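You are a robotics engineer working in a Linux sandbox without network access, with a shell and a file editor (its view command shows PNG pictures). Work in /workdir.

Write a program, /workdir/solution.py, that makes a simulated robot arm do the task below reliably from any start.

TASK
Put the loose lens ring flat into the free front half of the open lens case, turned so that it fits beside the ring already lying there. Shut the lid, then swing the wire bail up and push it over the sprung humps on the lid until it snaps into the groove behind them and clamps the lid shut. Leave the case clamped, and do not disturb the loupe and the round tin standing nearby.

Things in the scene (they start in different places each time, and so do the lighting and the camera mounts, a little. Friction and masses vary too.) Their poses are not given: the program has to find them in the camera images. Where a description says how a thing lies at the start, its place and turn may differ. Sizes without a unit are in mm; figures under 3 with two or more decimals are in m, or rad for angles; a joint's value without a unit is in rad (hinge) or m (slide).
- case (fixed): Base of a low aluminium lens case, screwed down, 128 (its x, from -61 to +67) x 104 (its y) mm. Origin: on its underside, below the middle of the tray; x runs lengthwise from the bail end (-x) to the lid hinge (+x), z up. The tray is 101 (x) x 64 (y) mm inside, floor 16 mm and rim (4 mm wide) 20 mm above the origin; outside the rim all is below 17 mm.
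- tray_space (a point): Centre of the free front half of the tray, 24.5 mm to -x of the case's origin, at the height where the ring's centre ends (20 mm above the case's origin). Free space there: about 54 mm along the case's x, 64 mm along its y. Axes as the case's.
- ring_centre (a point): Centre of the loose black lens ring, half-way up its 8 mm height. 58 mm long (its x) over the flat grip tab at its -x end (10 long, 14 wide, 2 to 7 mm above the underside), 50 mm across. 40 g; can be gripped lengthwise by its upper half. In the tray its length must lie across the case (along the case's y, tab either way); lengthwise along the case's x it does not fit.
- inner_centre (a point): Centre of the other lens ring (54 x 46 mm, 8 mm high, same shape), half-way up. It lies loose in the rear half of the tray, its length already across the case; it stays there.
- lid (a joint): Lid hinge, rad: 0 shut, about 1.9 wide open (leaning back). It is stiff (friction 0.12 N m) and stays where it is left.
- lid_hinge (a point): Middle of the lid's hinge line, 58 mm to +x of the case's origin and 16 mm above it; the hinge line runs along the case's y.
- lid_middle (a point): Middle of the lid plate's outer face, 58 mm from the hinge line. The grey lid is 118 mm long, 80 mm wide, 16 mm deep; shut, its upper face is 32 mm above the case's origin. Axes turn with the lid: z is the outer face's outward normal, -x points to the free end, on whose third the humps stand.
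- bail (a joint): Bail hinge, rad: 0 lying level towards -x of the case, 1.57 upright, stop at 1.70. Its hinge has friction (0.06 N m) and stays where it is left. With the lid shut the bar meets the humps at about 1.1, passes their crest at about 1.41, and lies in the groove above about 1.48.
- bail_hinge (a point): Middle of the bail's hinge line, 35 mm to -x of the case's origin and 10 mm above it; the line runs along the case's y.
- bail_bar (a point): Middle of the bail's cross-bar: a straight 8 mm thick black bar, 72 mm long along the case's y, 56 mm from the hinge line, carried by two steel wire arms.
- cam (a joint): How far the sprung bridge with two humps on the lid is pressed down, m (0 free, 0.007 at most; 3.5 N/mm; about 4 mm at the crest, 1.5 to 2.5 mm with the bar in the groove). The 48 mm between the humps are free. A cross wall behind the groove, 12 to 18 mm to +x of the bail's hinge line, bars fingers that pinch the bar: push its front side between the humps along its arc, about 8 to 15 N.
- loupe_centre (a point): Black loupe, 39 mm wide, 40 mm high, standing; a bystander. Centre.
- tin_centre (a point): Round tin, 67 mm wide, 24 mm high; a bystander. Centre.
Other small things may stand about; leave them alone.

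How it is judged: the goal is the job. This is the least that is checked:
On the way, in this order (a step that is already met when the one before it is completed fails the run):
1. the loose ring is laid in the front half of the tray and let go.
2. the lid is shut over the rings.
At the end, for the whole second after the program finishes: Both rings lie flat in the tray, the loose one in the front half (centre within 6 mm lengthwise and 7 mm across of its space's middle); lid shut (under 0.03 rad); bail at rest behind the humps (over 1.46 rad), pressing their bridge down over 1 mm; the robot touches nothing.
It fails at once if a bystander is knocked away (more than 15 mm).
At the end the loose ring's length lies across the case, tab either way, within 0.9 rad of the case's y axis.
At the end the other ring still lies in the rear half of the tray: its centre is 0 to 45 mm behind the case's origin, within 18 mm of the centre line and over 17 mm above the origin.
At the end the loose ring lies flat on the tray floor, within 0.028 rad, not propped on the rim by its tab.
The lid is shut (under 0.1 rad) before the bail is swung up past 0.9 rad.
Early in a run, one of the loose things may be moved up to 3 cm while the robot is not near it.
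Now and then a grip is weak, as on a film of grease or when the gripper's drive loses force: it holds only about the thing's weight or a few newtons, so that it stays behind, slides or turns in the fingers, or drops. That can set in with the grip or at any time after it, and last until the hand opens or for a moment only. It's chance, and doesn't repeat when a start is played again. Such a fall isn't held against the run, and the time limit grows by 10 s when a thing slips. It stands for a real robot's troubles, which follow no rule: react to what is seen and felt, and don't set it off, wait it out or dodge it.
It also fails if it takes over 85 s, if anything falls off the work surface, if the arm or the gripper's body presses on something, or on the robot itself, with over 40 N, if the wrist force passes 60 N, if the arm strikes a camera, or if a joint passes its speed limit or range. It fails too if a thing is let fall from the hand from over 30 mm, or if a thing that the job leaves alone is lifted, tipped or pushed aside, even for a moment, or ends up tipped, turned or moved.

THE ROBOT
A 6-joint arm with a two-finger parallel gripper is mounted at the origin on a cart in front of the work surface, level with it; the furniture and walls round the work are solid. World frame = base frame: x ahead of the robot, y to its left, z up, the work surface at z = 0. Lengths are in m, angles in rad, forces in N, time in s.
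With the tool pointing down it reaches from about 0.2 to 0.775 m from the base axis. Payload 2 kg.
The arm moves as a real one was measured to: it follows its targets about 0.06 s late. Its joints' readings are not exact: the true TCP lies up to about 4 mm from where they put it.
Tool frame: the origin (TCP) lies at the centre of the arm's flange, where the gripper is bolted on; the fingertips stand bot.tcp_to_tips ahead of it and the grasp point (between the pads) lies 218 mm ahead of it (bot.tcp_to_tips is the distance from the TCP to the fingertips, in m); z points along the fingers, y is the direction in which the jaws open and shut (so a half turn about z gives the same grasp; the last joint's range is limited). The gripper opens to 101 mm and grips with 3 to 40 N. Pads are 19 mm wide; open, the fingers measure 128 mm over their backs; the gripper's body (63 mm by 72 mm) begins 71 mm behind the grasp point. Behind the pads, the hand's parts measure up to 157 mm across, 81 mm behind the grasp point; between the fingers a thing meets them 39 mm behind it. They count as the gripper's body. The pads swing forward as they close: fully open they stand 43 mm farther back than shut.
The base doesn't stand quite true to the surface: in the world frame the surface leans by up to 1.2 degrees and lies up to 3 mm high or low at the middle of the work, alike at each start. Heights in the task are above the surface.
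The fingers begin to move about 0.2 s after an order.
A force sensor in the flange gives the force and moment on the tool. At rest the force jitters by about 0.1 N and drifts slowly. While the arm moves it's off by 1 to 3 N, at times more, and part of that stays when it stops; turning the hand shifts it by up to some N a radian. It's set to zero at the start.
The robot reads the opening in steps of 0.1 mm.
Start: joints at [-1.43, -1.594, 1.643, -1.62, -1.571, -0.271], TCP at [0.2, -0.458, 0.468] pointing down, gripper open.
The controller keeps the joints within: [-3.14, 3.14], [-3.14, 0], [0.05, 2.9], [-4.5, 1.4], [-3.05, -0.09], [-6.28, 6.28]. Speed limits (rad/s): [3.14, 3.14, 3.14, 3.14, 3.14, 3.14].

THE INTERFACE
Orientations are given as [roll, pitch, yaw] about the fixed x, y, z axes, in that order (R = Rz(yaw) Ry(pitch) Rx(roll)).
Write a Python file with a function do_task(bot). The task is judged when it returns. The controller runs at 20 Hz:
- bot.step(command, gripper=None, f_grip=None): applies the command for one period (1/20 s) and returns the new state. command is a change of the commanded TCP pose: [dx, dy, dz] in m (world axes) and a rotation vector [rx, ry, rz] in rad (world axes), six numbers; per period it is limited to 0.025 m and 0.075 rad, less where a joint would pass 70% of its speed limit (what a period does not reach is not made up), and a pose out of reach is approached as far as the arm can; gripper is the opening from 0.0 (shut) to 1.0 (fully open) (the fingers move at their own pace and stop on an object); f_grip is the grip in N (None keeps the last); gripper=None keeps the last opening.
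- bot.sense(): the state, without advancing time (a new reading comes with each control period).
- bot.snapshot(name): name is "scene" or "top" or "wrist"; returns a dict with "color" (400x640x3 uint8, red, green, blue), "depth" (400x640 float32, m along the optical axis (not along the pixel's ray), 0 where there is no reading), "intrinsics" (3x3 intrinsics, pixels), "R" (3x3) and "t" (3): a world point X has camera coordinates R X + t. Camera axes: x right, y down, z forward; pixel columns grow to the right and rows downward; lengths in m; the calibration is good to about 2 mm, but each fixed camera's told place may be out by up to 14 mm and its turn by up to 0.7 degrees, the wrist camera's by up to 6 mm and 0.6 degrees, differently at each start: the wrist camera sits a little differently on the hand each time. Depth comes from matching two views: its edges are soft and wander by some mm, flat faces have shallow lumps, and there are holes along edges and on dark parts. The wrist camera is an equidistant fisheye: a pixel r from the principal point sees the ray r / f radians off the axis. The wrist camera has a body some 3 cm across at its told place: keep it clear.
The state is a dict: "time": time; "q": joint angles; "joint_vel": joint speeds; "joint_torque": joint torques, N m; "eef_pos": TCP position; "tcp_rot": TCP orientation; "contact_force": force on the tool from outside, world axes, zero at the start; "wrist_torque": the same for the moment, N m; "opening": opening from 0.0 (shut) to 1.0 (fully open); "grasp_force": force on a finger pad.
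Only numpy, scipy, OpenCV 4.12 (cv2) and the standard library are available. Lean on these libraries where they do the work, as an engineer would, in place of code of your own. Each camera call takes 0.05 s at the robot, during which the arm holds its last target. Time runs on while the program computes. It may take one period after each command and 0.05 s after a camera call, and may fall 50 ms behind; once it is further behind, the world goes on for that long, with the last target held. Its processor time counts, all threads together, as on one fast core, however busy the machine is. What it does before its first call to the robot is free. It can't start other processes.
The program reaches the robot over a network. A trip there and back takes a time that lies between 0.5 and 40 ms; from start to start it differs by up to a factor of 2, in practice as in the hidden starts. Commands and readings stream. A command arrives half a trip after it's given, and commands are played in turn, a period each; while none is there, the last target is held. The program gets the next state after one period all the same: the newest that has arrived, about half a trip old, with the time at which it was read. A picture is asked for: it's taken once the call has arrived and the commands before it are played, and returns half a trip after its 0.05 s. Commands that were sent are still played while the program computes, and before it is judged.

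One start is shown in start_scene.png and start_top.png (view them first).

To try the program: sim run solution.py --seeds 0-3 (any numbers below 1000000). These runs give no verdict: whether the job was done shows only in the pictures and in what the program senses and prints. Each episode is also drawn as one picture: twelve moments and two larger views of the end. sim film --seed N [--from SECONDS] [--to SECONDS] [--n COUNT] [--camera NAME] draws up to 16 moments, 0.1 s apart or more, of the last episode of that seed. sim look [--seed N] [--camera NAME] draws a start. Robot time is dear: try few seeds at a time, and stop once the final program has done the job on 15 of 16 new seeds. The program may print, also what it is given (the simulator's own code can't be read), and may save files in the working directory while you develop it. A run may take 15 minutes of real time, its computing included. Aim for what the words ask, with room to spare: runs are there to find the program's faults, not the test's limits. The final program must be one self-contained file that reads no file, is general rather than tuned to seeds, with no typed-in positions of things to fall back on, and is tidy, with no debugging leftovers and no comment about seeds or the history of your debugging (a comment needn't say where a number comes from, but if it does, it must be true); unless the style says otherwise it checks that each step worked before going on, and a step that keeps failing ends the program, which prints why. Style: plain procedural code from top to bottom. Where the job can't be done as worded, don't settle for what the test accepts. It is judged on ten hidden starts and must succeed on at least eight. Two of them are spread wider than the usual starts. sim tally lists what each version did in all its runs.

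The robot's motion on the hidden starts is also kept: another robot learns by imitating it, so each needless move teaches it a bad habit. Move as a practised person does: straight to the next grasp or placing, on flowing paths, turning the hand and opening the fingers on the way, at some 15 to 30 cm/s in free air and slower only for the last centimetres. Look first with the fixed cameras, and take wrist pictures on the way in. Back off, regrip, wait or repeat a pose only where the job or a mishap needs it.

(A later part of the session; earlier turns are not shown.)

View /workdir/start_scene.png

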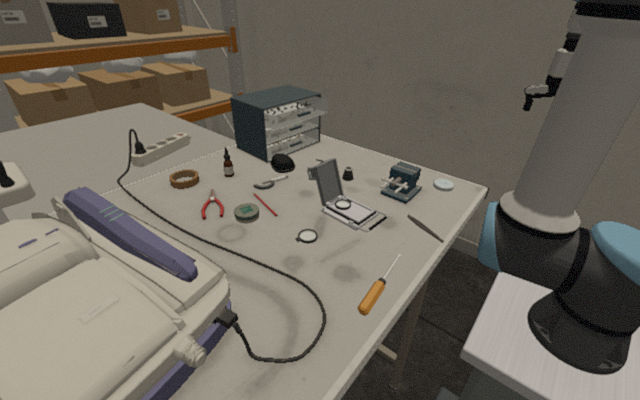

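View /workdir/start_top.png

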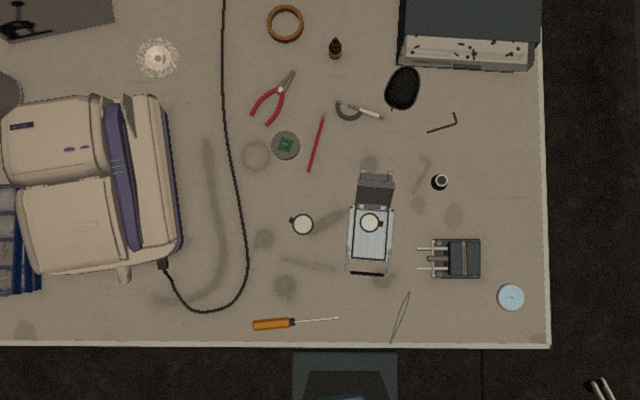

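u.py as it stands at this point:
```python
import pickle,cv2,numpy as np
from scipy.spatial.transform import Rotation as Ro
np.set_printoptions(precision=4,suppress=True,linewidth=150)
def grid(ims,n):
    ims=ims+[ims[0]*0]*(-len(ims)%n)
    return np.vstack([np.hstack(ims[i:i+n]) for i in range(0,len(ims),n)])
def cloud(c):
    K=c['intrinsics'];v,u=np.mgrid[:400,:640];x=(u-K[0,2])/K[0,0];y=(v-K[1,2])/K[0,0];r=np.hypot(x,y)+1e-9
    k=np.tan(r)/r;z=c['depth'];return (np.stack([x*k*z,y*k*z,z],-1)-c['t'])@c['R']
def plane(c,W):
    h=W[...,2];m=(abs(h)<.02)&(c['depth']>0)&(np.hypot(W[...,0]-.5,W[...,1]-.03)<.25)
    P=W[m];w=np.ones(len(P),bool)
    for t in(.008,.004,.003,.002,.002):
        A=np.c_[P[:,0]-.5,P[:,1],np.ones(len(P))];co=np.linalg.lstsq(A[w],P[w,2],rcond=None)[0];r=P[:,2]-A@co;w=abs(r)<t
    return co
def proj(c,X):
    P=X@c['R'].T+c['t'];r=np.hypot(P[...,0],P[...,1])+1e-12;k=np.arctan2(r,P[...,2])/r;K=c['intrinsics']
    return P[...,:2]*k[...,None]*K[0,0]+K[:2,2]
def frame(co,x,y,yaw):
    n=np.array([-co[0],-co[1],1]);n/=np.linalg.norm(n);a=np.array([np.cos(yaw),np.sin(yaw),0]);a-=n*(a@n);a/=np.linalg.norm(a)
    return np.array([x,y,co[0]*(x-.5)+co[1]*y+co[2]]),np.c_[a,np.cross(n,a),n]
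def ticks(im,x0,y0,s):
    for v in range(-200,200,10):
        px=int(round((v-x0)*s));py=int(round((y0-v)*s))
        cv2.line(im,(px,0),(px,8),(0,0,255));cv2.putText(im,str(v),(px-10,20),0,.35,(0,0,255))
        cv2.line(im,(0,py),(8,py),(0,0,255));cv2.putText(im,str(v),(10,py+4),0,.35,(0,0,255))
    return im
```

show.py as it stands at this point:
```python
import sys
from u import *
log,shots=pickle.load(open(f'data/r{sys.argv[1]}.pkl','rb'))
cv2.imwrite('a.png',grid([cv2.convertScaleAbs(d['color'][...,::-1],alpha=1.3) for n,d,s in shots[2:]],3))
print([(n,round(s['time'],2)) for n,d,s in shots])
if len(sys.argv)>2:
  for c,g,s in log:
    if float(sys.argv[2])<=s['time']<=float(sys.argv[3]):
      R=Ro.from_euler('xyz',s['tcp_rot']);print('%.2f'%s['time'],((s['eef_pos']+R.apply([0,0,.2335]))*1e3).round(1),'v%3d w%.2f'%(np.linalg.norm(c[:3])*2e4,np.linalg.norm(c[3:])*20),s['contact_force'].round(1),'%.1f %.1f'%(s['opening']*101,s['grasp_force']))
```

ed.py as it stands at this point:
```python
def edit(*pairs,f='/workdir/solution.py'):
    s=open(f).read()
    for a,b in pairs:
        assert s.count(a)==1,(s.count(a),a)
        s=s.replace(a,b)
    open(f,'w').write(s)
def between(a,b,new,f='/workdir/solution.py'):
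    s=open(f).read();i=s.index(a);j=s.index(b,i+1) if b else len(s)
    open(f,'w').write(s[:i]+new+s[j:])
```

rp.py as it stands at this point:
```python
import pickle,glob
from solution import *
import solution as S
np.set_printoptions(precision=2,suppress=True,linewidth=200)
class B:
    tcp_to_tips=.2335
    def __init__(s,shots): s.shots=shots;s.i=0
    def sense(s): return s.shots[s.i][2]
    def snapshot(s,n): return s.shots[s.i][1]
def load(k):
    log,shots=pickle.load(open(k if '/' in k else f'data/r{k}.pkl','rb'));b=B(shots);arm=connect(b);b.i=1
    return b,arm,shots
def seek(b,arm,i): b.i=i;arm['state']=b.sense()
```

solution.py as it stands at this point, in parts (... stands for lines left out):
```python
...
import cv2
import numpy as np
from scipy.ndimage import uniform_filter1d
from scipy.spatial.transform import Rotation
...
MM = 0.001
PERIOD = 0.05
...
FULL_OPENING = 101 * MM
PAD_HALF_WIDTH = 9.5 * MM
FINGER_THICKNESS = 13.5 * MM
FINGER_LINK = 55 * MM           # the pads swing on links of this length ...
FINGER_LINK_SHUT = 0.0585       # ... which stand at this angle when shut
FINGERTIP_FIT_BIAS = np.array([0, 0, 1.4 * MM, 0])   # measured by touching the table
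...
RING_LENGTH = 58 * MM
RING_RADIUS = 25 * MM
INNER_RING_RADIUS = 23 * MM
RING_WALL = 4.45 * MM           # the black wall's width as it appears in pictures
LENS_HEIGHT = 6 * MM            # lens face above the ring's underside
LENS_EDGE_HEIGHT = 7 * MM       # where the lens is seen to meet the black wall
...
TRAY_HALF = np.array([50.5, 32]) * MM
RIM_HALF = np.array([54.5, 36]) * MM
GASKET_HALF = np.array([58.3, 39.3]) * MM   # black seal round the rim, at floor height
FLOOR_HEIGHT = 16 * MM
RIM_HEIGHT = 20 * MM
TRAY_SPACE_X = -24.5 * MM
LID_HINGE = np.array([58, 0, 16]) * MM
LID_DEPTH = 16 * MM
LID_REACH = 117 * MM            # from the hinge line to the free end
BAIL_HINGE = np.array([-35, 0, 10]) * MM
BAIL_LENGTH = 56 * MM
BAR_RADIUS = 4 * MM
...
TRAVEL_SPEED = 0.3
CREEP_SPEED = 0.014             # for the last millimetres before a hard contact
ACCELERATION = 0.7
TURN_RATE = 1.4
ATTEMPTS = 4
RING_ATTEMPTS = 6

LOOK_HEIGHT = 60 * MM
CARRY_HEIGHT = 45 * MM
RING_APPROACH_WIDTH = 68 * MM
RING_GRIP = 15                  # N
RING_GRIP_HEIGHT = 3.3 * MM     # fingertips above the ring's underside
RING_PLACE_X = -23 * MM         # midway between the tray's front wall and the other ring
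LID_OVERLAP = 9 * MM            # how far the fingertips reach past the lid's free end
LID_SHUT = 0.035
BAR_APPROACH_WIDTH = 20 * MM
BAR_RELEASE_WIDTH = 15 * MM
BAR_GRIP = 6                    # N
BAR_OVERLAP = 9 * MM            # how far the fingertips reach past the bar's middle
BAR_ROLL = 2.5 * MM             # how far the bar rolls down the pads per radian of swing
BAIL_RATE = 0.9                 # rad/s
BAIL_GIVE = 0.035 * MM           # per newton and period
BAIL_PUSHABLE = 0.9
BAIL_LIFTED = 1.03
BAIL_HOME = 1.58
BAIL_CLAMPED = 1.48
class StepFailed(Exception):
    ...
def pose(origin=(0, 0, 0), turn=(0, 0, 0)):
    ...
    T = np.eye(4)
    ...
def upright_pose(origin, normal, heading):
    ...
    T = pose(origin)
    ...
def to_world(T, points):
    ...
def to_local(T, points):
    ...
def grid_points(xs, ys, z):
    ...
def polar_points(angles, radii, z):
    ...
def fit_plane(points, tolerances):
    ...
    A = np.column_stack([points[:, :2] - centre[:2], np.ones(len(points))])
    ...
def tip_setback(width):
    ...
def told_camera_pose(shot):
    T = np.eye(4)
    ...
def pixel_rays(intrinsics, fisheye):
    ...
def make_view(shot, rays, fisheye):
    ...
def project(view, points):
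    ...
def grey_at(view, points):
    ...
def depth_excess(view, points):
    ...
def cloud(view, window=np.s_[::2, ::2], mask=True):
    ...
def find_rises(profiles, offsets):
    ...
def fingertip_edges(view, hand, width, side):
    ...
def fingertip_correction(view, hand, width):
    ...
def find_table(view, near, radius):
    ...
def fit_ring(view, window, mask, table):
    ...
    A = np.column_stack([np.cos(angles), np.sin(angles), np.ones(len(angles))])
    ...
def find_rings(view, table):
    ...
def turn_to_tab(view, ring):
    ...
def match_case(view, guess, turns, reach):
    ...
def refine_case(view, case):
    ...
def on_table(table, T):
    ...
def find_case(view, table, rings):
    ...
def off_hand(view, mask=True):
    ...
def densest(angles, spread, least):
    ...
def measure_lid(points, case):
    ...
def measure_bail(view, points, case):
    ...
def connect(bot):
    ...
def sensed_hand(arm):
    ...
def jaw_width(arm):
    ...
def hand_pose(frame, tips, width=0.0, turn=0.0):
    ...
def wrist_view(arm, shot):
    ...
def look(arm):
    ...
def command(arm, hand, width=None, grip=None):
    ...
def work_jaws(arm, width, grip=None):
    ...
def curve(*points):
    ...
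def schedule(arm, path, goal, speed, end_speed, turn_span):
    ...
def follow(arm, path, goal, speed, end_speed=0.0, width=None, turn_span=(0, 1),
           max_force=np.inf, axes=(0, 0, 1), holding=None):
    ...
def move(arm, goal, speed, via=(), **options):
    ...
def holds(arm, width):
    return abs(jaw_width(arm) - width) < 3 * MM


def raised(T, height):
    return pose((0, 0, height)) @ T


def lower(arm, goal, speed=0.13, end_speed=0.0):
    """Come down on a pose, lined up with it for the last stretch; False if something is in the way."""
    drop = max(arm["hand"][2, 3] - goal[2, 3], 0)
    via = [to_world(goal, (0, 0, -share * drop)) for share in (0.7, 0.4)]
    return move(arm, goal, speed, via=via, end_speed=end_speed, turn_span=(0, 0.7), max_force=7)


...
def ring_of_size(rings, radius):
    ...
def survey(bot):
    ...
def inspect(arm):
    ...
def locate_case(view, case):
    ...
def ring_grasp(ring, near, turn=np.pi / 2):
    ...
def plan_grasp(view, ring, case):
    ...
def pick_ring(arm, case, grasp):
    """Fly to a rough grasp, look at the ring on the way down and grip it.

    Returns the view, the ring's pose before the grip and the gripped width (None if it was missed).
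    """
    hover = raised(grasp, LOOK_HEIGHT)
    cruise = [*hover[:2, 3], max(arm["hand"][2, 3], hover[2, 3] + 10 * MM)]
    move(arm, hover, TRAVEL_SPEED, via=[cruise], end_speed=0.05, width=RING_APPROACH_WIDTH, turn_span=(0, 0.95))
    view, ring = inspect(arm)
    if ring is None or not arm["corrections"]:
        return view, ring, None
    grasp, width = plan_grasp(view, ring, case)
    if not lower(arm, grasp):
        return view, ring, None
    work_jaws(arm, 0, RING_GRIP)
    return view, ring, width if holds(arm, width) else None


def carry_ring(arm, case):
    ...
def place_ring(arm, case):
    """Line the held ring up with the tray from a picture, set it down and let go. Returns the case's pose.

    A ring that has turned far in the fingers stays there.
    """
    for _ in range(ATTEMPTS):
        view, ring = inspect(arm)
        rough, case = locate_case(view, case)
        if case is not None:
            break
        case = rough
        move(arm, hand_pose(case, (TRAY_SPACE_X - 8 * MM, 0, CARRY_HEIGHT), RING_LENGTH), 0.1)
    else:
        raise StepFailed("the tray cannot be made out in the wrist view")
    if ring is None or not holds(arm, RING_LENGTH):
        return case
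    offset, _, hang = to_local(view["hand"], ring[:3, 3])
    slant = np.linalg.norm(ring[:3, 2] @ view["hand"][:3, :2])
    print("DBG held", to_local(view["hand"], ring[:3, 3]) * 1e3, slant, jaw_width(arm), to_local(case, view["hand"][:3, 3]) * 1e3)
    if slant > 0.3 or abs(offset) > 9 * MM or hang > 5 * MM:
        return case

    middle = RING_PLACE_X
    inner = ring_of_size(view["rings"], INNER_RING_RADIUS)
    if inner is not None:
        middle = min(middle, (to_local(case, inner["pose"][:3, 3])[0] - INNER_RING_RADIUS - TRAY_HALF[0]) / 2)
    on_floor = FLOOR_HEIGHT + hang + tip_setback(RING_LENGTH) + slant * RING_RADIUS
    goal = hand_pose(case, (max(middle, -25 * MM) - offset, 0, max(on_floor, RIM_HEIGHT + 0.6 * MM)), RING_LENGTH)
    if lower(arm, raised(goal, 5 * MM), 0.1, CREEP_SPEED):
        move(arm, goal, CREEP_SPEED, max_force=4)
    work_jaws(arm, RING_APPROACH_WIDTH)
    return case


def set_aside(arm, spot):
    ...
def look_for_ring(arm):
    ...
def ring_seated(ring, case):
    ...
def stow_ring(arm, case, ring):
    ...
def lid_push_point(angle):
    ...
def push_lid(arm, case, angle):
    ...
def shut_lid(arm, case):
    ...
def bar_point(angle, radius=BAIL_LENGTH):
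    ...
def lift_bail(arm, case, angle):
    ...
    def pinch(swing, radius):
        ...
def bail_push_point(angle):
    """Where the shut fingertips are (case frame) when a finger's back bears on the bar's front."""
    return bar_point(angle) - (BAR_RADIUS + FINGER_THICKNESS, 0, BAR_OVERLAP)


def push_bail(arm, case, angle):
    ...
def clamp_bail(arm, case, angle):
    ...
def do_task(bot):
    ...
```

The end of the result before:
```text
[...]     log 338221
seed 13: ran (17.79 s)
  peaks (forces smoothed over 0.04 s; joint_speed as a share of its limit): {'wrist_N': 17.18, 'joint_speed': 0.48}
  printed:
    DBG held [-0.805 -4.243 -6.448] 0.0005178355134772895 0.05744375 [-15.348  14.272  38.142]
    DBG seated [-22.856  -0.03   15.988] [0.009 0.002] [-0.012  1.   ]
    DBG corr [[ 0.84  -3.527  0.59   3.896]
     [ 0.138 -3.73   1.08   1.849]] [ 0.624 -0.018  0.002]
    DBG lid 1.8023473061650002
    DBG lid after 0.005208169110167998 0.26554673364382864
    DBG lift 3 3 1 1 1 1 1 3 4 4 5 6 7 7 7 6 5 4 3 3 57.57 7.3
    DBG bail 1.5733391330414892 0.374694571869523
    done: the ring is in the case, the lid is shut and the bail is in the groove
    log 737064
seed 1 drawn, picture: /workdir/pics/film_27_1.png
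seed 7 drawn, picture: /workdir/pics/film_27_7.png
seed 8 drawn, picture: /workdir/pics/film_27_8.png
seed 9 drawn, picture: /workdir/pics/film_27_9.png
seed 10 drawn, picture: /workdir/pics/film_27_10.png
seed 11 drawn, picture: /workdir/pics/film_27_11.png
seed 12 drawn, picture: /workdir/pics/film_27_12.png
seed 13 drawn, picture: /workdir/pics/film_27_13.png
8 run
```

```bash
cd /workdir; cat > fe.py <<'E'
import sys
from u import *
for k in sys.argv[1:]:
    log,shots=pickle.load(open(f'data/r{k}.pkl','rb'))
    t=np.array([s['time'] for c,g,s in log]);F=np.array([s['contact_force'] for c,g,s in log]);R=Ro.from_euler('xyz',[s['tcp_rot'] for c,g,s in log]).as_matrix()
    A=np.concatenate([R-R[0]],0).reshape(-1,3);w=np.ones(len(t),bool)
    for i in range(4):
        m=np.repeat(w,3);b=np.linalg.lstsq(A[m],F.ravel()[m],rcond=None)[0];E=F-(A@b).reshape(-1,3);n=np.linalg.norm(E,axis=1);w=n<4
    gf=np.array([s['grasp_force'] for c,g,s in log]);op=np.array([s['opening']*101 for c,g,s in log])
    from scipy.ndimage import label
    l,N=label(n>4.5);print(k,'pics',[round(s['time'],1) for _,_,s in shots[2:]],'|',' '.join('%.1f-%.1f:%.0fN(w%.0f)'%(t[l==j][0],t[l==j][-1],n[l==j].max(),op[l==j][0]) for j in range(1,N+1)))
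E
python3 fe.py 618687 253090 457091 605629 462460 409883 338221 737064; python3 show.py 462460 3.0 5.2
```

View /workdir/a.png

```text
618687 pics [3.1, 5.6, 7.3, 8.2, 12.4, 17.1] | 4.2-4.2:5N(w58) 13.9-14.4:8N(w7) 15.8-16.3:23N(w-0)
253090 pics [3.2, 5.4, 7.0, 7.8, 11.9, 16.7] | 13.5-13.9:10N(w7) 15.4-15.5:9N(w-0) 15.7-15.9:14N(w-0)
457091 pics [3.0, 5.6, 7.2, 8.1, 12.2, 17.1] | 4.0-4.1:6N(w58) 13.9-14.2:9N(w7) 15.7-15.8:8N(w-0) 16.0-16.2:15N(w-0)
605629 pics [3.2, 5.7, 7.3, 8.2, 12.2, 16.7] | 13.1-13.1:7N(w7) 13.6-13.9:7N(w7) 15.4-15.6:9N(w-0) 15.7-16.0:21N(w-0)
462460 pics [3.1, 5.0, 5.5, 7.6, 9.3, 10.1, 14.1, 18.7] | 4.0-4.0:5N(w58) 6.5-6.5:5N(w58) 15.6-15.8:9N(w7) 17.4-17.5:8N(w-0) 17.6-17.9:22N(w-0)
409883 pics [3.3, 6.0, 7.8, 8.6, 12.8, 17.6] | 7.0-7.1:9N(w58) 13.7-13.7:7N(w7) 14.4-14.8:9N(w7) 16.3-16.8:17N(w-0)
338221 pics [3.0, 5.2, 6.9, 7.7, 11.8, 16.4] | 13.3-13.5:8N(w7) 15.1-15.2:10N(w-0) 15.3-15.6:20N(w-0)
737064 pics [3.0, 5.4, 7.1, 7.9, 11.9, 16.5] | 4.2-4.2:5N(w58) 13.2-13.7:8N(w7) 15.2-15.2:8N(w-0) 15.4-15.7:17N(w-0)
[('wrist', 0.07), ('top', 0.15), ('wrist', 3.08), ('wrist', 5.02), ('wrist', 5.5), ('wrist', 7.63), ('wrist', 9.27), ('wrist', 10.1), ('wrist', 14.13), ('wrist', 18.72)]
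3.00 [588.5  86.8  56.9] v 67 w0.00 [ 0.4 -1.8 -0.9] 68.0 0.0
3.13 [588.6  87.   49.5] v 63 w0.00 [ 0.1 -2.6 -0.1] 68.0 0.0
3.18 [589.2  86.5  48.7] v 94 w0.02 [-0.3 -2.   1.2] 68.0 0.0
3.23 [590.1  85.5  45.9] v119 w0.03 [ 0.2 -2.5  1.1] 68.0 0.0
3.28 [591.1  84.2  41.2] v122 w0.04 [-0.  -1.9  1.1] 68.0 0.0
3.33 [591.9  82.8  35.5] v122 w0.04 [ 0.2 -1.6  0.4] 68.0 0.0
3.38 [592.5  81.8  29.3] v123 w0.03 [ 0.3 -1.8  0.8] 68.0 0.0
3.43 [592.9  81.   23.1] v123 w0.02 [ 0.2 -2.2  0. ] 68.0 0.0
3.48 [593.1  80.6  16.9] v123 w0.00 [ 0.7 -2.4 -0.2] 68.0 0.0
3.53 [593.2  80.3  10.8] v110 w0.00 [ 0.2 -2.2 -0. ] 68.0 0.0
3.58 [593.2  80.1   4.8] v 79 w0.00 [ 0.3 -2.6 -0.2] 68.0 0.0
3.63 [593.1  80.1  -0.4] v 47 w0.00 [ 0.9 -2.5 -0.4] 68.0 0.0
3.68 [593.   80.   -4.1] v 15 w0.00 [ 0.3 -2.8  0.4] 68.0 0.0
3.73 [593.   80.   -6.1] v  0 w0.00 [ 0.6 -2.5 -0.3] 68.0 0.0
3.78 [593.   80.   -6.9] v  0 w0.00 [ 0.4 -2.5  0.3] 68.0 0.0
3.83 [593.1  80.   -6.9] v  0 w0.00 [ 0.6 -2.4  0.5] 68.0 0.0
3.88 [593.2  80.   -6.8] v  0 w0.00 [ 0.  -2.5  0.5] 68.0 0.0
3.93 [593.2  80.   -6.7] v  0 w0.00 [ 0.7 -2.4  0.2] 66.8 0.0
3.98 [593.2  80.   -6.7] v  0 w0.00 [ 0.8 -2.2  0.3] 60.8 0.0
4.03 [593.4  80.   -6.5] v  0 w0.00 [-0.3 -2.1  4.6] 57.7 14.4
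4.08 [593.4  80.   -6.4] v  0 w0.00 [-0.7 -2.3  3.8] 57.6 14.5
4.13 [593.4  80.   -6.4] v 16 w0.00 [-0.3 -2.1  3.6] 57.6 14.5
4.18 [593.3  80.   -6.2] v 50 w0.00 [ 0.  -2.6 -0.4] 57.6 16.0
4.23 [593.   80.   -5.2] v 83 w0.00 [-0.2 -2.  -0.9] 57.7 12.6
4.28 [592.9  79.9  -2.4] v117 w0.02 [ 0.  -2.  -1.3] 58.1 6.4
4.33 [592.9  79.6   2. ] v151 w0.08 [-0.3 -1.9 -0.8] 58.1 5.9
4.38 [593.1  78.8   8.2] v177 w0.16 [ 0.1 -2.5 -1.4] 58.1 5.1
4.43 [593.4  77.1  15.8] v164 w0.21 [ 0.2 -2.5 -0.5] 55.9 0.0
4.48 [594.1  74.1  23.9] v157 w0.24 [-0.2 -2.1  0.3] 47.1 0.0
4.53 [594.9  69.8  31. ] v 17 w0.00 [-0.6 -2.5  0.3] 37.9 0.0
4.58 [595.7  66.4  35.6] v 51 w0.00 [ 0.4 -3.9  1.6] 28.3 0.0
4.63 [595.6  65.6  37.6] v 85 w0.00 [-0.2 -2.6 -0.9] 18.3 0.0
4.68 [595.2  65.6  40.2] v119 w0.00 [-0.4 -2.6 -1.4] 8.1 0.0
4.73 [595.1  65.7  44.6] v153 w0.00 [ 0.1 -2.8 -1.5] 2.7 0.0
4.78 [595.   65.8  50.9] v183 w0.00 [-0.6 -2.1 -1.6] 8.8 0.0
4.83 [595.1  65.8  58.8] v164 w0.00 [ 0.6 -2.4  0.2] 15.1 0.0
4.88 [595.3  65.8  67.6] v130 w0.00 [-0.3 -1.7 -0.2] 21.5 0.0
4.93 [595.5  65.8  75.6] v 96 w0.00 [ 0.5 -2.   0.6] 27.8 0.0
5.07 [595.7  65.8  86.1] v 75 w0.01 [ 0.3 -2.9  0.3] 44.8 0.0
5.12 [595.5  67.   85.7] v 75 w0.03 [-0.3 -3.8  0. ] 51.2 0.0
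5.17 [595.4  70.   84.5] v 91 w0.05 [-0.4 -2.9  0.7] 57.6 0.0
```

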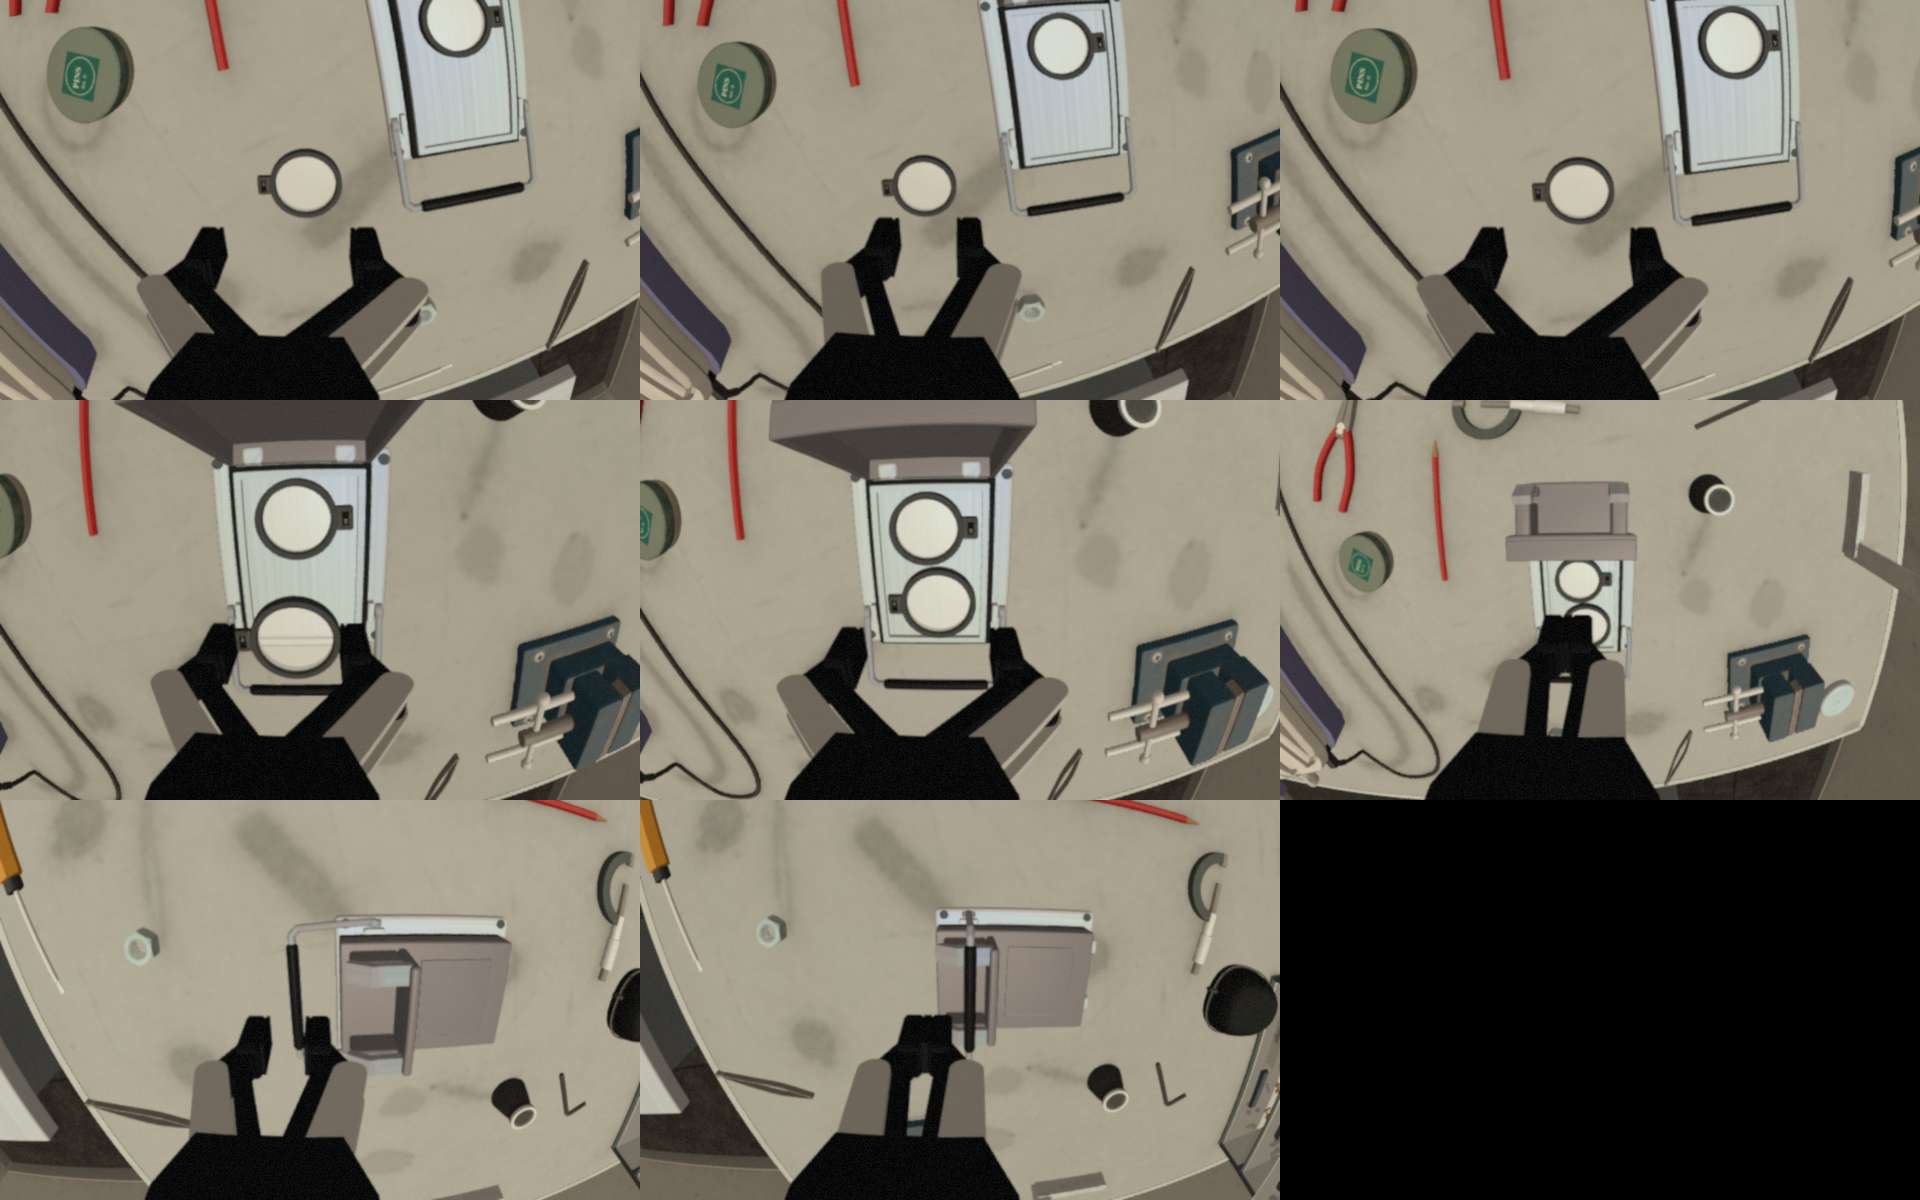

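```bash
cd /workdir; python3 - <<'E'
from ed import *
edit(("    work_jaws(arm, 0, RING_GRIP)\n","    work_jaws(arm, width - RING_SQUEEZE, RING_GRIP)\n"),
("RING_GRIP_HEIGHT = 3.3","RING_SQUEEZE = 7 * MM           # shutting farther would swing empty fingers down on what is below\nRING_GRIP_HEIGHT = 3.3"),
("def lower(arm, goal, speed=0.13, end_speed=0.0):","def lower(arm, goal, speed=0.13, **options):"),
("via=via, end_speed=end_speed, turn_span=(0, 0.7), max_force=7)","via=via, turn_span=(0, 0.7), max_force=7, **options)"),
("0.1, CREEP_SPEED):\n        move(arm, goal, CREEP_SPEED, max_force=4)","0.1, end_speed=CREEP_SPEED, holding=RING_LENGTH):\n        move(arm, goal, CREEP_SPEED, max_force=4, holding=RING_LENGTH)"),
("RIM_HEIGHT + 0.6 * MM","RIM_HEIGHT + 0.8 * MM"),
('''    return bar_point(angle) - (BAR_RADIUS + FINGER_THICKNESS, 0, BAR_OVERLAP)''',
'''    rise = 1.5 * BAR_RADIUS * (angle - BAIL_LIFTED)     # outruns the turning bar, so that friction helps
    return bar_point(angle) - (BAR_RADIUS + FINGER_THICKNESS, 0, BAR_OVERLAP - rise)'''),
("BAR_ROLL = 2.5 * MM","BAR_ROLL = 3 * MM  "))
E
cat > inj.py <<'E'
_step0=_Rec.step
def _step(s,c,g=None,f=None):
    if not hasattr(s,'n'):
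        h=int(abs(s.shots[1][1]['t'][1])*1e7); s.N=NLO+h%(NHI-NLO+1); s.M=1+(h//100)%16; s.n=-1; s.m=-1; s.g=1; print('inject',s.N,s.M)
    if g is not None: s.g=g
    st=s.log[-1][2] if s.log else s.b.sense()
    if s.n>=0: s.n+=1
    elif st['grasp_force']>10 and st['opening']>.5: s.n=0
    if s.m>=0: s.m+=1
    elif st['grasp_force']>4 and .06<st['opening']<.09: s.m=0
    gg=s.g
    if s.N<=s.n<s.N+2: gg=max(gg,.63)
    if s.M<=s.m<s.M+2: gg=max(gg,.14)
    return _step0(s,c,gg,f)
_Rec.step=_step
E
cat > runi.sh <<'E'
(cat solution.py wrap.py; echo "NLO,NHI=$2,$3"; cat inj.py) > dev.py; sim run dev.py --seeds $1 | grep -vE "drawn|DBG corr|^     \[|printed"
E
sh runi.sh 14-19 9 20
```

```text
seed 14: ran (27.16 s, 0.12 s of it while the program computed)
  peaks (forces smoothed over 0.04 s; joint_speed as a share of its limit): {'wrist_N': 12.67, 'joint_speed': 0.45}
    inject 16 14
    DBG seated [-25.639  44.826  17.191] [0.05 0.34] [-0.066  0.939]
    the ring is not in its place: picking it up again
    the ring is badly held: laying it down for a new grip
    the ring is not in its place: picking it up again
    DBG held [-0.286 -4.155 -6.263] 0.0029897185543474245 0.05744375 [-28.243   1.3    36.482]
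    DBG seated [-22.83    0.196  15.842] [-0.006 -0.005] [-0.006  1.   ]
    DBG lid 1.8444625107255175
    DBG lid after 0.0006259628194497657 0.28340993022589234
    DBG lift 1 2 0 0 0 0 0 1 1 2 3 5 5 5 6 4 3 3 0 56.81 13.8
    DBG bail 0.966802183268007 0.0010466978083203682
    DBG bail 1.5667357205879342 0.3695682175165985
    done: the ring is in the case, the lid is shut and the bail is in the groove
    log 688989
seed 15: ran (27.14 s, 0.12 s of it while the program computed)
  peaks (forces smoothed over 0.04 s; joint_speed as a share of its limit): {'wrist_N': 12.11, 'joint_speed': 0.44}
    inject 12 12
    the ring is not in its place: picking it up again
    the ring is badly held: laying it down for a new grip
    the ring is not in its place: picking it up again
    DBG held [ 0.239 -4.168 -6.518] 0.0024687979580033043 0.05744375 [-30.894   9.274  36.594]
    DBG seated [-23.808  -0.148  15.909] [ 0.001 -0.002] [0.011 1.   ]
    DBG lid 1.799651569785979
    DBG lid after -0.001025679374738686 0.28477789422130784
    DBG lift -5 -5 -5 -5 -4 -3 -2 -1 0 1 3 5 7 8 8 8 1 56.4 13.6
    DBG bail 0.9090424107935573 -0.000857650370748142
    DBG bail 1.5717604232469584 0.36837554526421057
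    done: the ring is in the case, the lid is shut and the bail is in the groove
    log 593962
seed 16: ran (23.07 s, 0.08 s of it while the program computed)
  peaks (forces smoothed over 0.04 s; joint_speed as a share of its limit): {'wrist_N': 11.0, 'joint_speed': 0.54}
    inject 9 10
    the ring is not in its place: picking it up again
    DBG held [ 0.124  4.356 -6.749] 0.005492758737508127 0.057560982142857146 [-40.996 -10.777  36.503]
    DBG seated [-23.027  -0.173  15.924] [-0.001 -0.001] [-0.021 -1.   ]
    DBG lid 1.9388038797427503
    DBG lid after 0.002041777990536342 0.13799584570536338
    DBG lift -2 -2 -3 -3 -3 -3 -3 -2 -2 -1 1 2 2 4 0 55.84 13.6
    DBG bail 0.6902607070984432 0.003116044260003892
    DBG lift -2 -2 -3 -3 -3 -3 -3 -2 -2 -1 1 2 2 4 0 4 4 1 0 0 1 2 4 6 7 6 56.78 7.4
    DBG bail 1.5641385237487408 0.3709721781275951
    done: the ring is in the case, the lid is shut and the bail is in the groove
    log 425315
seed 17: ran (22.57 s)
  peaks (forces smoothed over 0.04 s; joint_speed as a share of its limit): {'wrist_N': 15.99, 'joint_speed': 0.44}
    inject 11 13
    the ring is not in its place: picking it up again
    DBG held [-0.33   4.35  -6.371] 0.003133362654405169 0.057560982142857146 [-44.743   9.831  37.245]
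    DBG seated [-22.984  -0.002  15.998] [-0.003 -0.004] [ 0.001 -1.   ]
    DBG lid 1.7819613775003553
    DBG lid after 0.002660457743479755 0.16984343685893533
    DBG lift -2 -1 -2 -2 -2 -3 -2 -1 -1 0 1 2 4 4 5 6 7 0 56.51 13.8
    DBG bail 0.8483651010268081 0.002156974505932621
    DBG lift -2 -1 -2 -2 -2 -3 -2 -1 -1 0 1 2 4 4 5 6 7 0 6 6 3 1 0 1 2 4 56.49 7.4
    DBG bail 1.561151020263808 0.37043223042955686
    done: the ring is in the case, the lid is shut and the bail is in the groove
    log 684394
seed 18: ran (22.59 s, 0.05 s of it while the program computed)
  peaks (forces smoothed over 0.04 s; joint_speed as a share of its limit): {'wrist_N': 11.98, 'joint_speed': 0.44}
    inject 9 13
    the ring is not in its place: picking it up again
    DBG held [-0.398 -4.282 -6.716] 0.0036037595103845443 0.057560982142857146 [-28.959  13.621  36.931]
    DBG seated [-23.096   0.115  15.938] [-0.002  0.002] [-0.  1.]
    DBG lid 1.7771042773341603
    DBG lid after 0.002219072220008833 0.21789975916508636
    DBG lift -2 -2 -3 -3 -3 -2 -2 -1 -1 0 0 1 3 5 5 7 7 1 56.46 13.8
    DBG bail 0.8851237256183635 7.287838947850345e-06
    DBG lift -2 -2 -3 -3 -3 -2 -2 -1 -1 0 0 1 3 5 5 7 7 1 6 6 3 0 0 1 2 56.35 7.4
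    DBG bail 1.574103384903308 0.3709598388900176
    done: the ring is in the case, the lid is shut and the bail is in the groove
    log 705696
seed 19: ran (21.88 s, 0.05 s of it while the program computed)
  peaks (forces smoothed over 0.04 s; joint_speed as a share of its limit): {'wrist_N': 4.4, 'joint_speed': 0.54}
    inject 14 3
    the ring is not in its place: picking it up again
    the ring is not in its place: picking it up again
    the ring is not in its place: picking it up again
    the ring is not in its place: picking it up again
    the ring is not in its place: picking it up again
    the ring is not in its place: picking it up again
    giving up: the ring would not go into the tray
    log 631375
6 run
```

```bash
cd /workdir; python3 show.py 631375 5.5 9.5 | cut -c1-200; python3 fe.py 688989 593962 631375
```

View /workdir/a.png

```text
[('wrist', 0.07), ('top', 0.13), ('wrist', 3.36), ('wrist', 5.84), ('wrist', 6.42), ('wrist', 7.64), ('wrist', 8.12), ('wrist', 8.7), ('wrist', 9.32), ('wrist', 10.45), ('wrist', 10.93), ('wrist', 11.
5.51 [581.7  43.4  51.4] v119 w0.00 [-1.3  0.1 -1.8] 51.0 0.0
5.56 [581.7  43.6  56.3] v153 w0.00 [-1.7  0.3 -1.3] 53.1 0.0
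5.61 [581.7  43.7  63. ] v183 w0.00 [-1.8  0.2 -1.8] 59.2 0.0
5.66 [581.8  43.7  71.2] v164 w0.00 [-2.3 -0.1 -1.2] 65.5 0.0
5.71 [582.   43.7  80. ] v130 w0.00 [-0.5  0.5 -0.2] 67.9 0.0
5.76 [582.2  43.7  87.7] v 96 w0.00 [-1.3 -0.1 -0.7] 68.0 0.0
5.89 [582.4  43.7  97. ] v 91 w0.00 [-1.4  0.6 -0.9] 68.0 0.0
5.94 [581.6  43.8  98.6] v122 w0.00 [-1.5  0.1 -1.9] 68.0 0.0
5.99 [580.6  44.1 103.2] v152 w0.00 [-0.6  0.2 -1.4] 68.0 0.0
6.04 [578.2  44.7 109.3] v181 w0.00 [-0.4  0.2 -1.1] 68.0 0.0
6.09 [574.   46.  116.1] v188 w0.00 [ 0.1 -0.1 -1.1] 68.0 0.0
6.14 [568.1  47.7 122.8] v189 w0.00 [-0.4 -0.3 -1.2] 68.0 0.0
6.19 [561.4  49.7 129.1] v182 w0.00 [-0.6  0.5 -0.8] 68.0 0.0
6.24 [554.1  51.8 134.5] v153 w0.00 [-1.3  0.5 -0.2] 68.0 0.0
6.29 [547.2  53.9 139.1] v122 w0.00 [-2.   0.  -0.5] 68.0 0.0
6.34 [541.3  55.6 142.7] v 91 w0.00 [-2.  -0.   0.4] 68.0 0.0
6.47 [534.2  57.8 146.8] v 96 w0.12 [-2.4 -0.3 -0.4] 68.0 0.0
6.52 [536.1  58.8 146.6] v131 w0.53 [-3.5 -0.2 -0.2] 68.0 0.0
6.57 [540.8  61.  146.3] v160 w1.15 [-3.1  0.5  0.3] 68.0 0.0
6.62 [547.2  63.9 145.3] v139 w1.39 [-1.1 -0.  -0.1] 68.0 0.0
6.67 [553.8  67.1 143.5] v117 w1.40 [-0.3  0.  -0.7] 68.0 0.0
6.72 [559.4  69.8 141.1] v104 w1.40 [-0.9  1.  -0.7] 68.0 0.0
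6.77 [563.9  72.  138.4] v 97 w1.40 [-0.7  0.4 -0.2] 68.0 0.0
6.82 [567.8  73.9 135.6] v 92 w1.40 [-1.3  0.4 -0.1] 68.0 0.0
6.87 [571.2  75.6 132.6] v 89 w1.40 [-2.   0.9 -0.6] 68.0 0.0
6.92 [574.2  77.  129.4] v 87 w1.40 [-1.9  0.2  0.3] 68.0 0.0
6.97 [576.9  78.3 126.1] v 87 w1.40 [-0.9 -0.7 -0.7] 68.0 0.0
7.02 [579.3  79.4 122.6] v 87 w1.40 [-1.2  0.1 -0.1] 68.0 0.0
7.07 [581.4  80.5 118.9] v 88 w1.40 [-1.4 -0.9  0. ] 68.0 0.0
7.12 [583.3  81.4 115. ] v 90 w1.40 [-2.4 -0.2  0.7] 68.0 0.0
7.17 [585.1  82.2 111. ] v 94 w1.40 [-2.7 -0.4  0.2] 68.0 0.0
7.22 [586.6  83.  106.7] v100 w1.40 [-1.9 -0.7 -0.1] 68.0 0.0
7.27 [588.   83.6 102.1] v108 w1.40 [-1.4 -1.6 -0.4] 68.0 0.0
7.32 [589.3  84.2  97.1] v122 w1.40 [-2.2 -1.1 -0.7] 68.0 0.0
7.37 [590.5  84.8  91.6] v149 w1.38 [-2.3 -1.1  0.1] 68.0 0.0
7.42 [591.6  85.3  85. ] v167 w1.04 [-1.8 -1.7  0.5] 68.0 0.0
7.47 [592.5  85.7  77.4] v136 w0.38 [-1.4 -1.3  0.4] 68.0 0.0
7.52 [592.9  86.   69.6] v101 w0.02 [-2.2 -1.5  0. ] 68.0 0.0
7.57 [592.9  86.1  63.3] v 67 w0.00 [-2.1 -1.8 -1.7] 68.0 0.0
7.69 [592.9  86.2  56.6] v 63 w0.00 [-1.8 -1.5 -0.9] 68.0 0.0
7.74 [592.8  86.2  57.9] v 95 w0.00 [-2.  -1.3 -1.7] 68.0 0.0
7.79 [592.9  86.2  61.6] v127 w0.00 [-3.  -1.8 -1.2] 68.0 0.0
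7.84 [593.   86.2  67.1] v159 w0.00 [-1.9 -1.9 -1.3] 68.0 0.0
7.89 [593.   86.2  74.1] v181 w0.00 [-2.2 -1.5 -1. ] 68.0 0.0
7.94 [593.1  86.1  82.5] v156 w0.00 [-2.6 -1.5 -1.5] 68.0 0.0
7.99 [593.3  86.1  91.1] v124 w0.00 [-2.7 -2.  -0.3] 68.0 0.0
8.04 [593.4  86.1  98.5] v 92 w0.00 [-2.4 -1.4  0.2] 68.0 0.0
8.17 [593.6  86.1 107.4] v 91 w0.00 [-1.8 -1.1 -0.9] 68.0 0.0
8.22 [593.   85.9 109.1] v122 w0.00 [-1.9 -1.1 -2.4] 68.0 0.0
8.27 [592.3  85.1 113.6] v154 w0.00 [-2.1 -0.8 -1.4] 68.0 0.0
8.32 [591.   83.  119.8] v183 w0.00 [-2.4 -1.  -0.4] 68.0 0.0
8.37 [588.6  79.3 126.7] v189 w0.00 [-1.6 -1.  -0.7] 68.0 0.0
8.42 [585.4  74.1 133.6] v189 w0.00 [-2.  -1.1  0. ] 68.0 0.0
8.47 [581.5  68.1 139.9] v183 w0.00 [-1.8 -1.2  0.1] 68.0 0.0
8.52 [577.4  61.7 145.3] v154 w0.00 [-1.8 -1.6 -0.7] 68.0 0.0
8.57 [573.5  55.6 150. ] v123 w0.00 [-1.9 -1.3  0.3] 68.0 0.0
8.62 [570.2  50.4 153.7] v 91 w0.00 [-2.8 -1.5 -0.5] 68.0 0.0
8.75 [566.1  44.1 157.9] v 89 w0.00 [-2.1 -1.9 -1.5] 68.0 0.0
8.80 [565.7  44.  159.5] v119 w0.00 [-2.3 -1.2 -2.1] 68.0 0.0
8.85 [565.3  43.5 164.1] v150 w0.00 [-1.9 -0.5 -1.8] 68.0 0.0
8.90 [564.4  42.  170.4] v178 w0.00 [-1.6 -0.7 -1. ] 68.0 0.0
8.95 [562.6  39.2 177.7] v186 w0.00 [-1.9 -1.  -1.4] 68.0 0.0
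9.00 [560.   35.1 185.3] v186 w0.00 [-2.  -1.2 -0.4] 68.0 0.0
9.05 [556.8  30.  192.4] v186 w0.00 [-2.2 -1.2 -0.8] 68.0 0.0
9.10 [553.2  24.4 199. ] v178 w0.00 [-1.9 -1.8 -0.7] 68.0 0.0
9.15 [549.4  18.5 204.8] v150 w0.00 [-2.8 -1.7 -0.7] 68.0 0.0
9.20 [545.8  12.9 209.9] v120 w0.00 [-2.6 -1.7 -0.1] 68.0 0.0
9.25 [542.7   8.  213.8] v 89 w0.00 [-3.4 -1.8 -0.1] 68.0 0.0
9.38 [539.    2.2 218.4] v 93 w0.00 [-2.7 -2.5 -0.9] 68.0 0.0
9.43 [540.    4.  218.2] v125 w0.00 [-2.5 -2.4 -0.8] 68.0 0.0
9.47 [542.7   8.2 218. ] v158 w0.00 [-2.4 -1.8 -0.3] 68.0 0.0
688989 pics [2.9, 5.6, 6.1, 10.7, 11.9, 14.3, 15.9, 16.7, 20.8, 23.5, 25.8] | 7.8-7.8:5N(w49) 12.8-12.8:5N(w58) 22.2-22.4:6N(w7) 22.7-22.8:12N(w12) 24.4-24.4:5N(w-0) 24.9-25.0:8N(w-0)
593962 pics [3.3, 5.7, 6.3, 10.8, 12.0, 14.3, 15.9, 16.7, 20.8, 23.3, 25.8] | 8.1-8.1:7N(w49) 13.0-13.0:5N(w58) 21.6-21.9:10N(w7) 22.2-22.4:10N(w7) 22.6-22.7:13N(w13) 24.8-25.0:10N(w-0)
631375 pics [3.4, 5.8, 6.4, 7.6, 8.1, 8.7, 9.3, 10.4, 10.9, 11.5, 12.1, 13.3, 13.7, 14.3, 14.9, 16.1, 16.6, 17.1, 17.8, 18.9, 19.4, 19.9, 20.6] |
```

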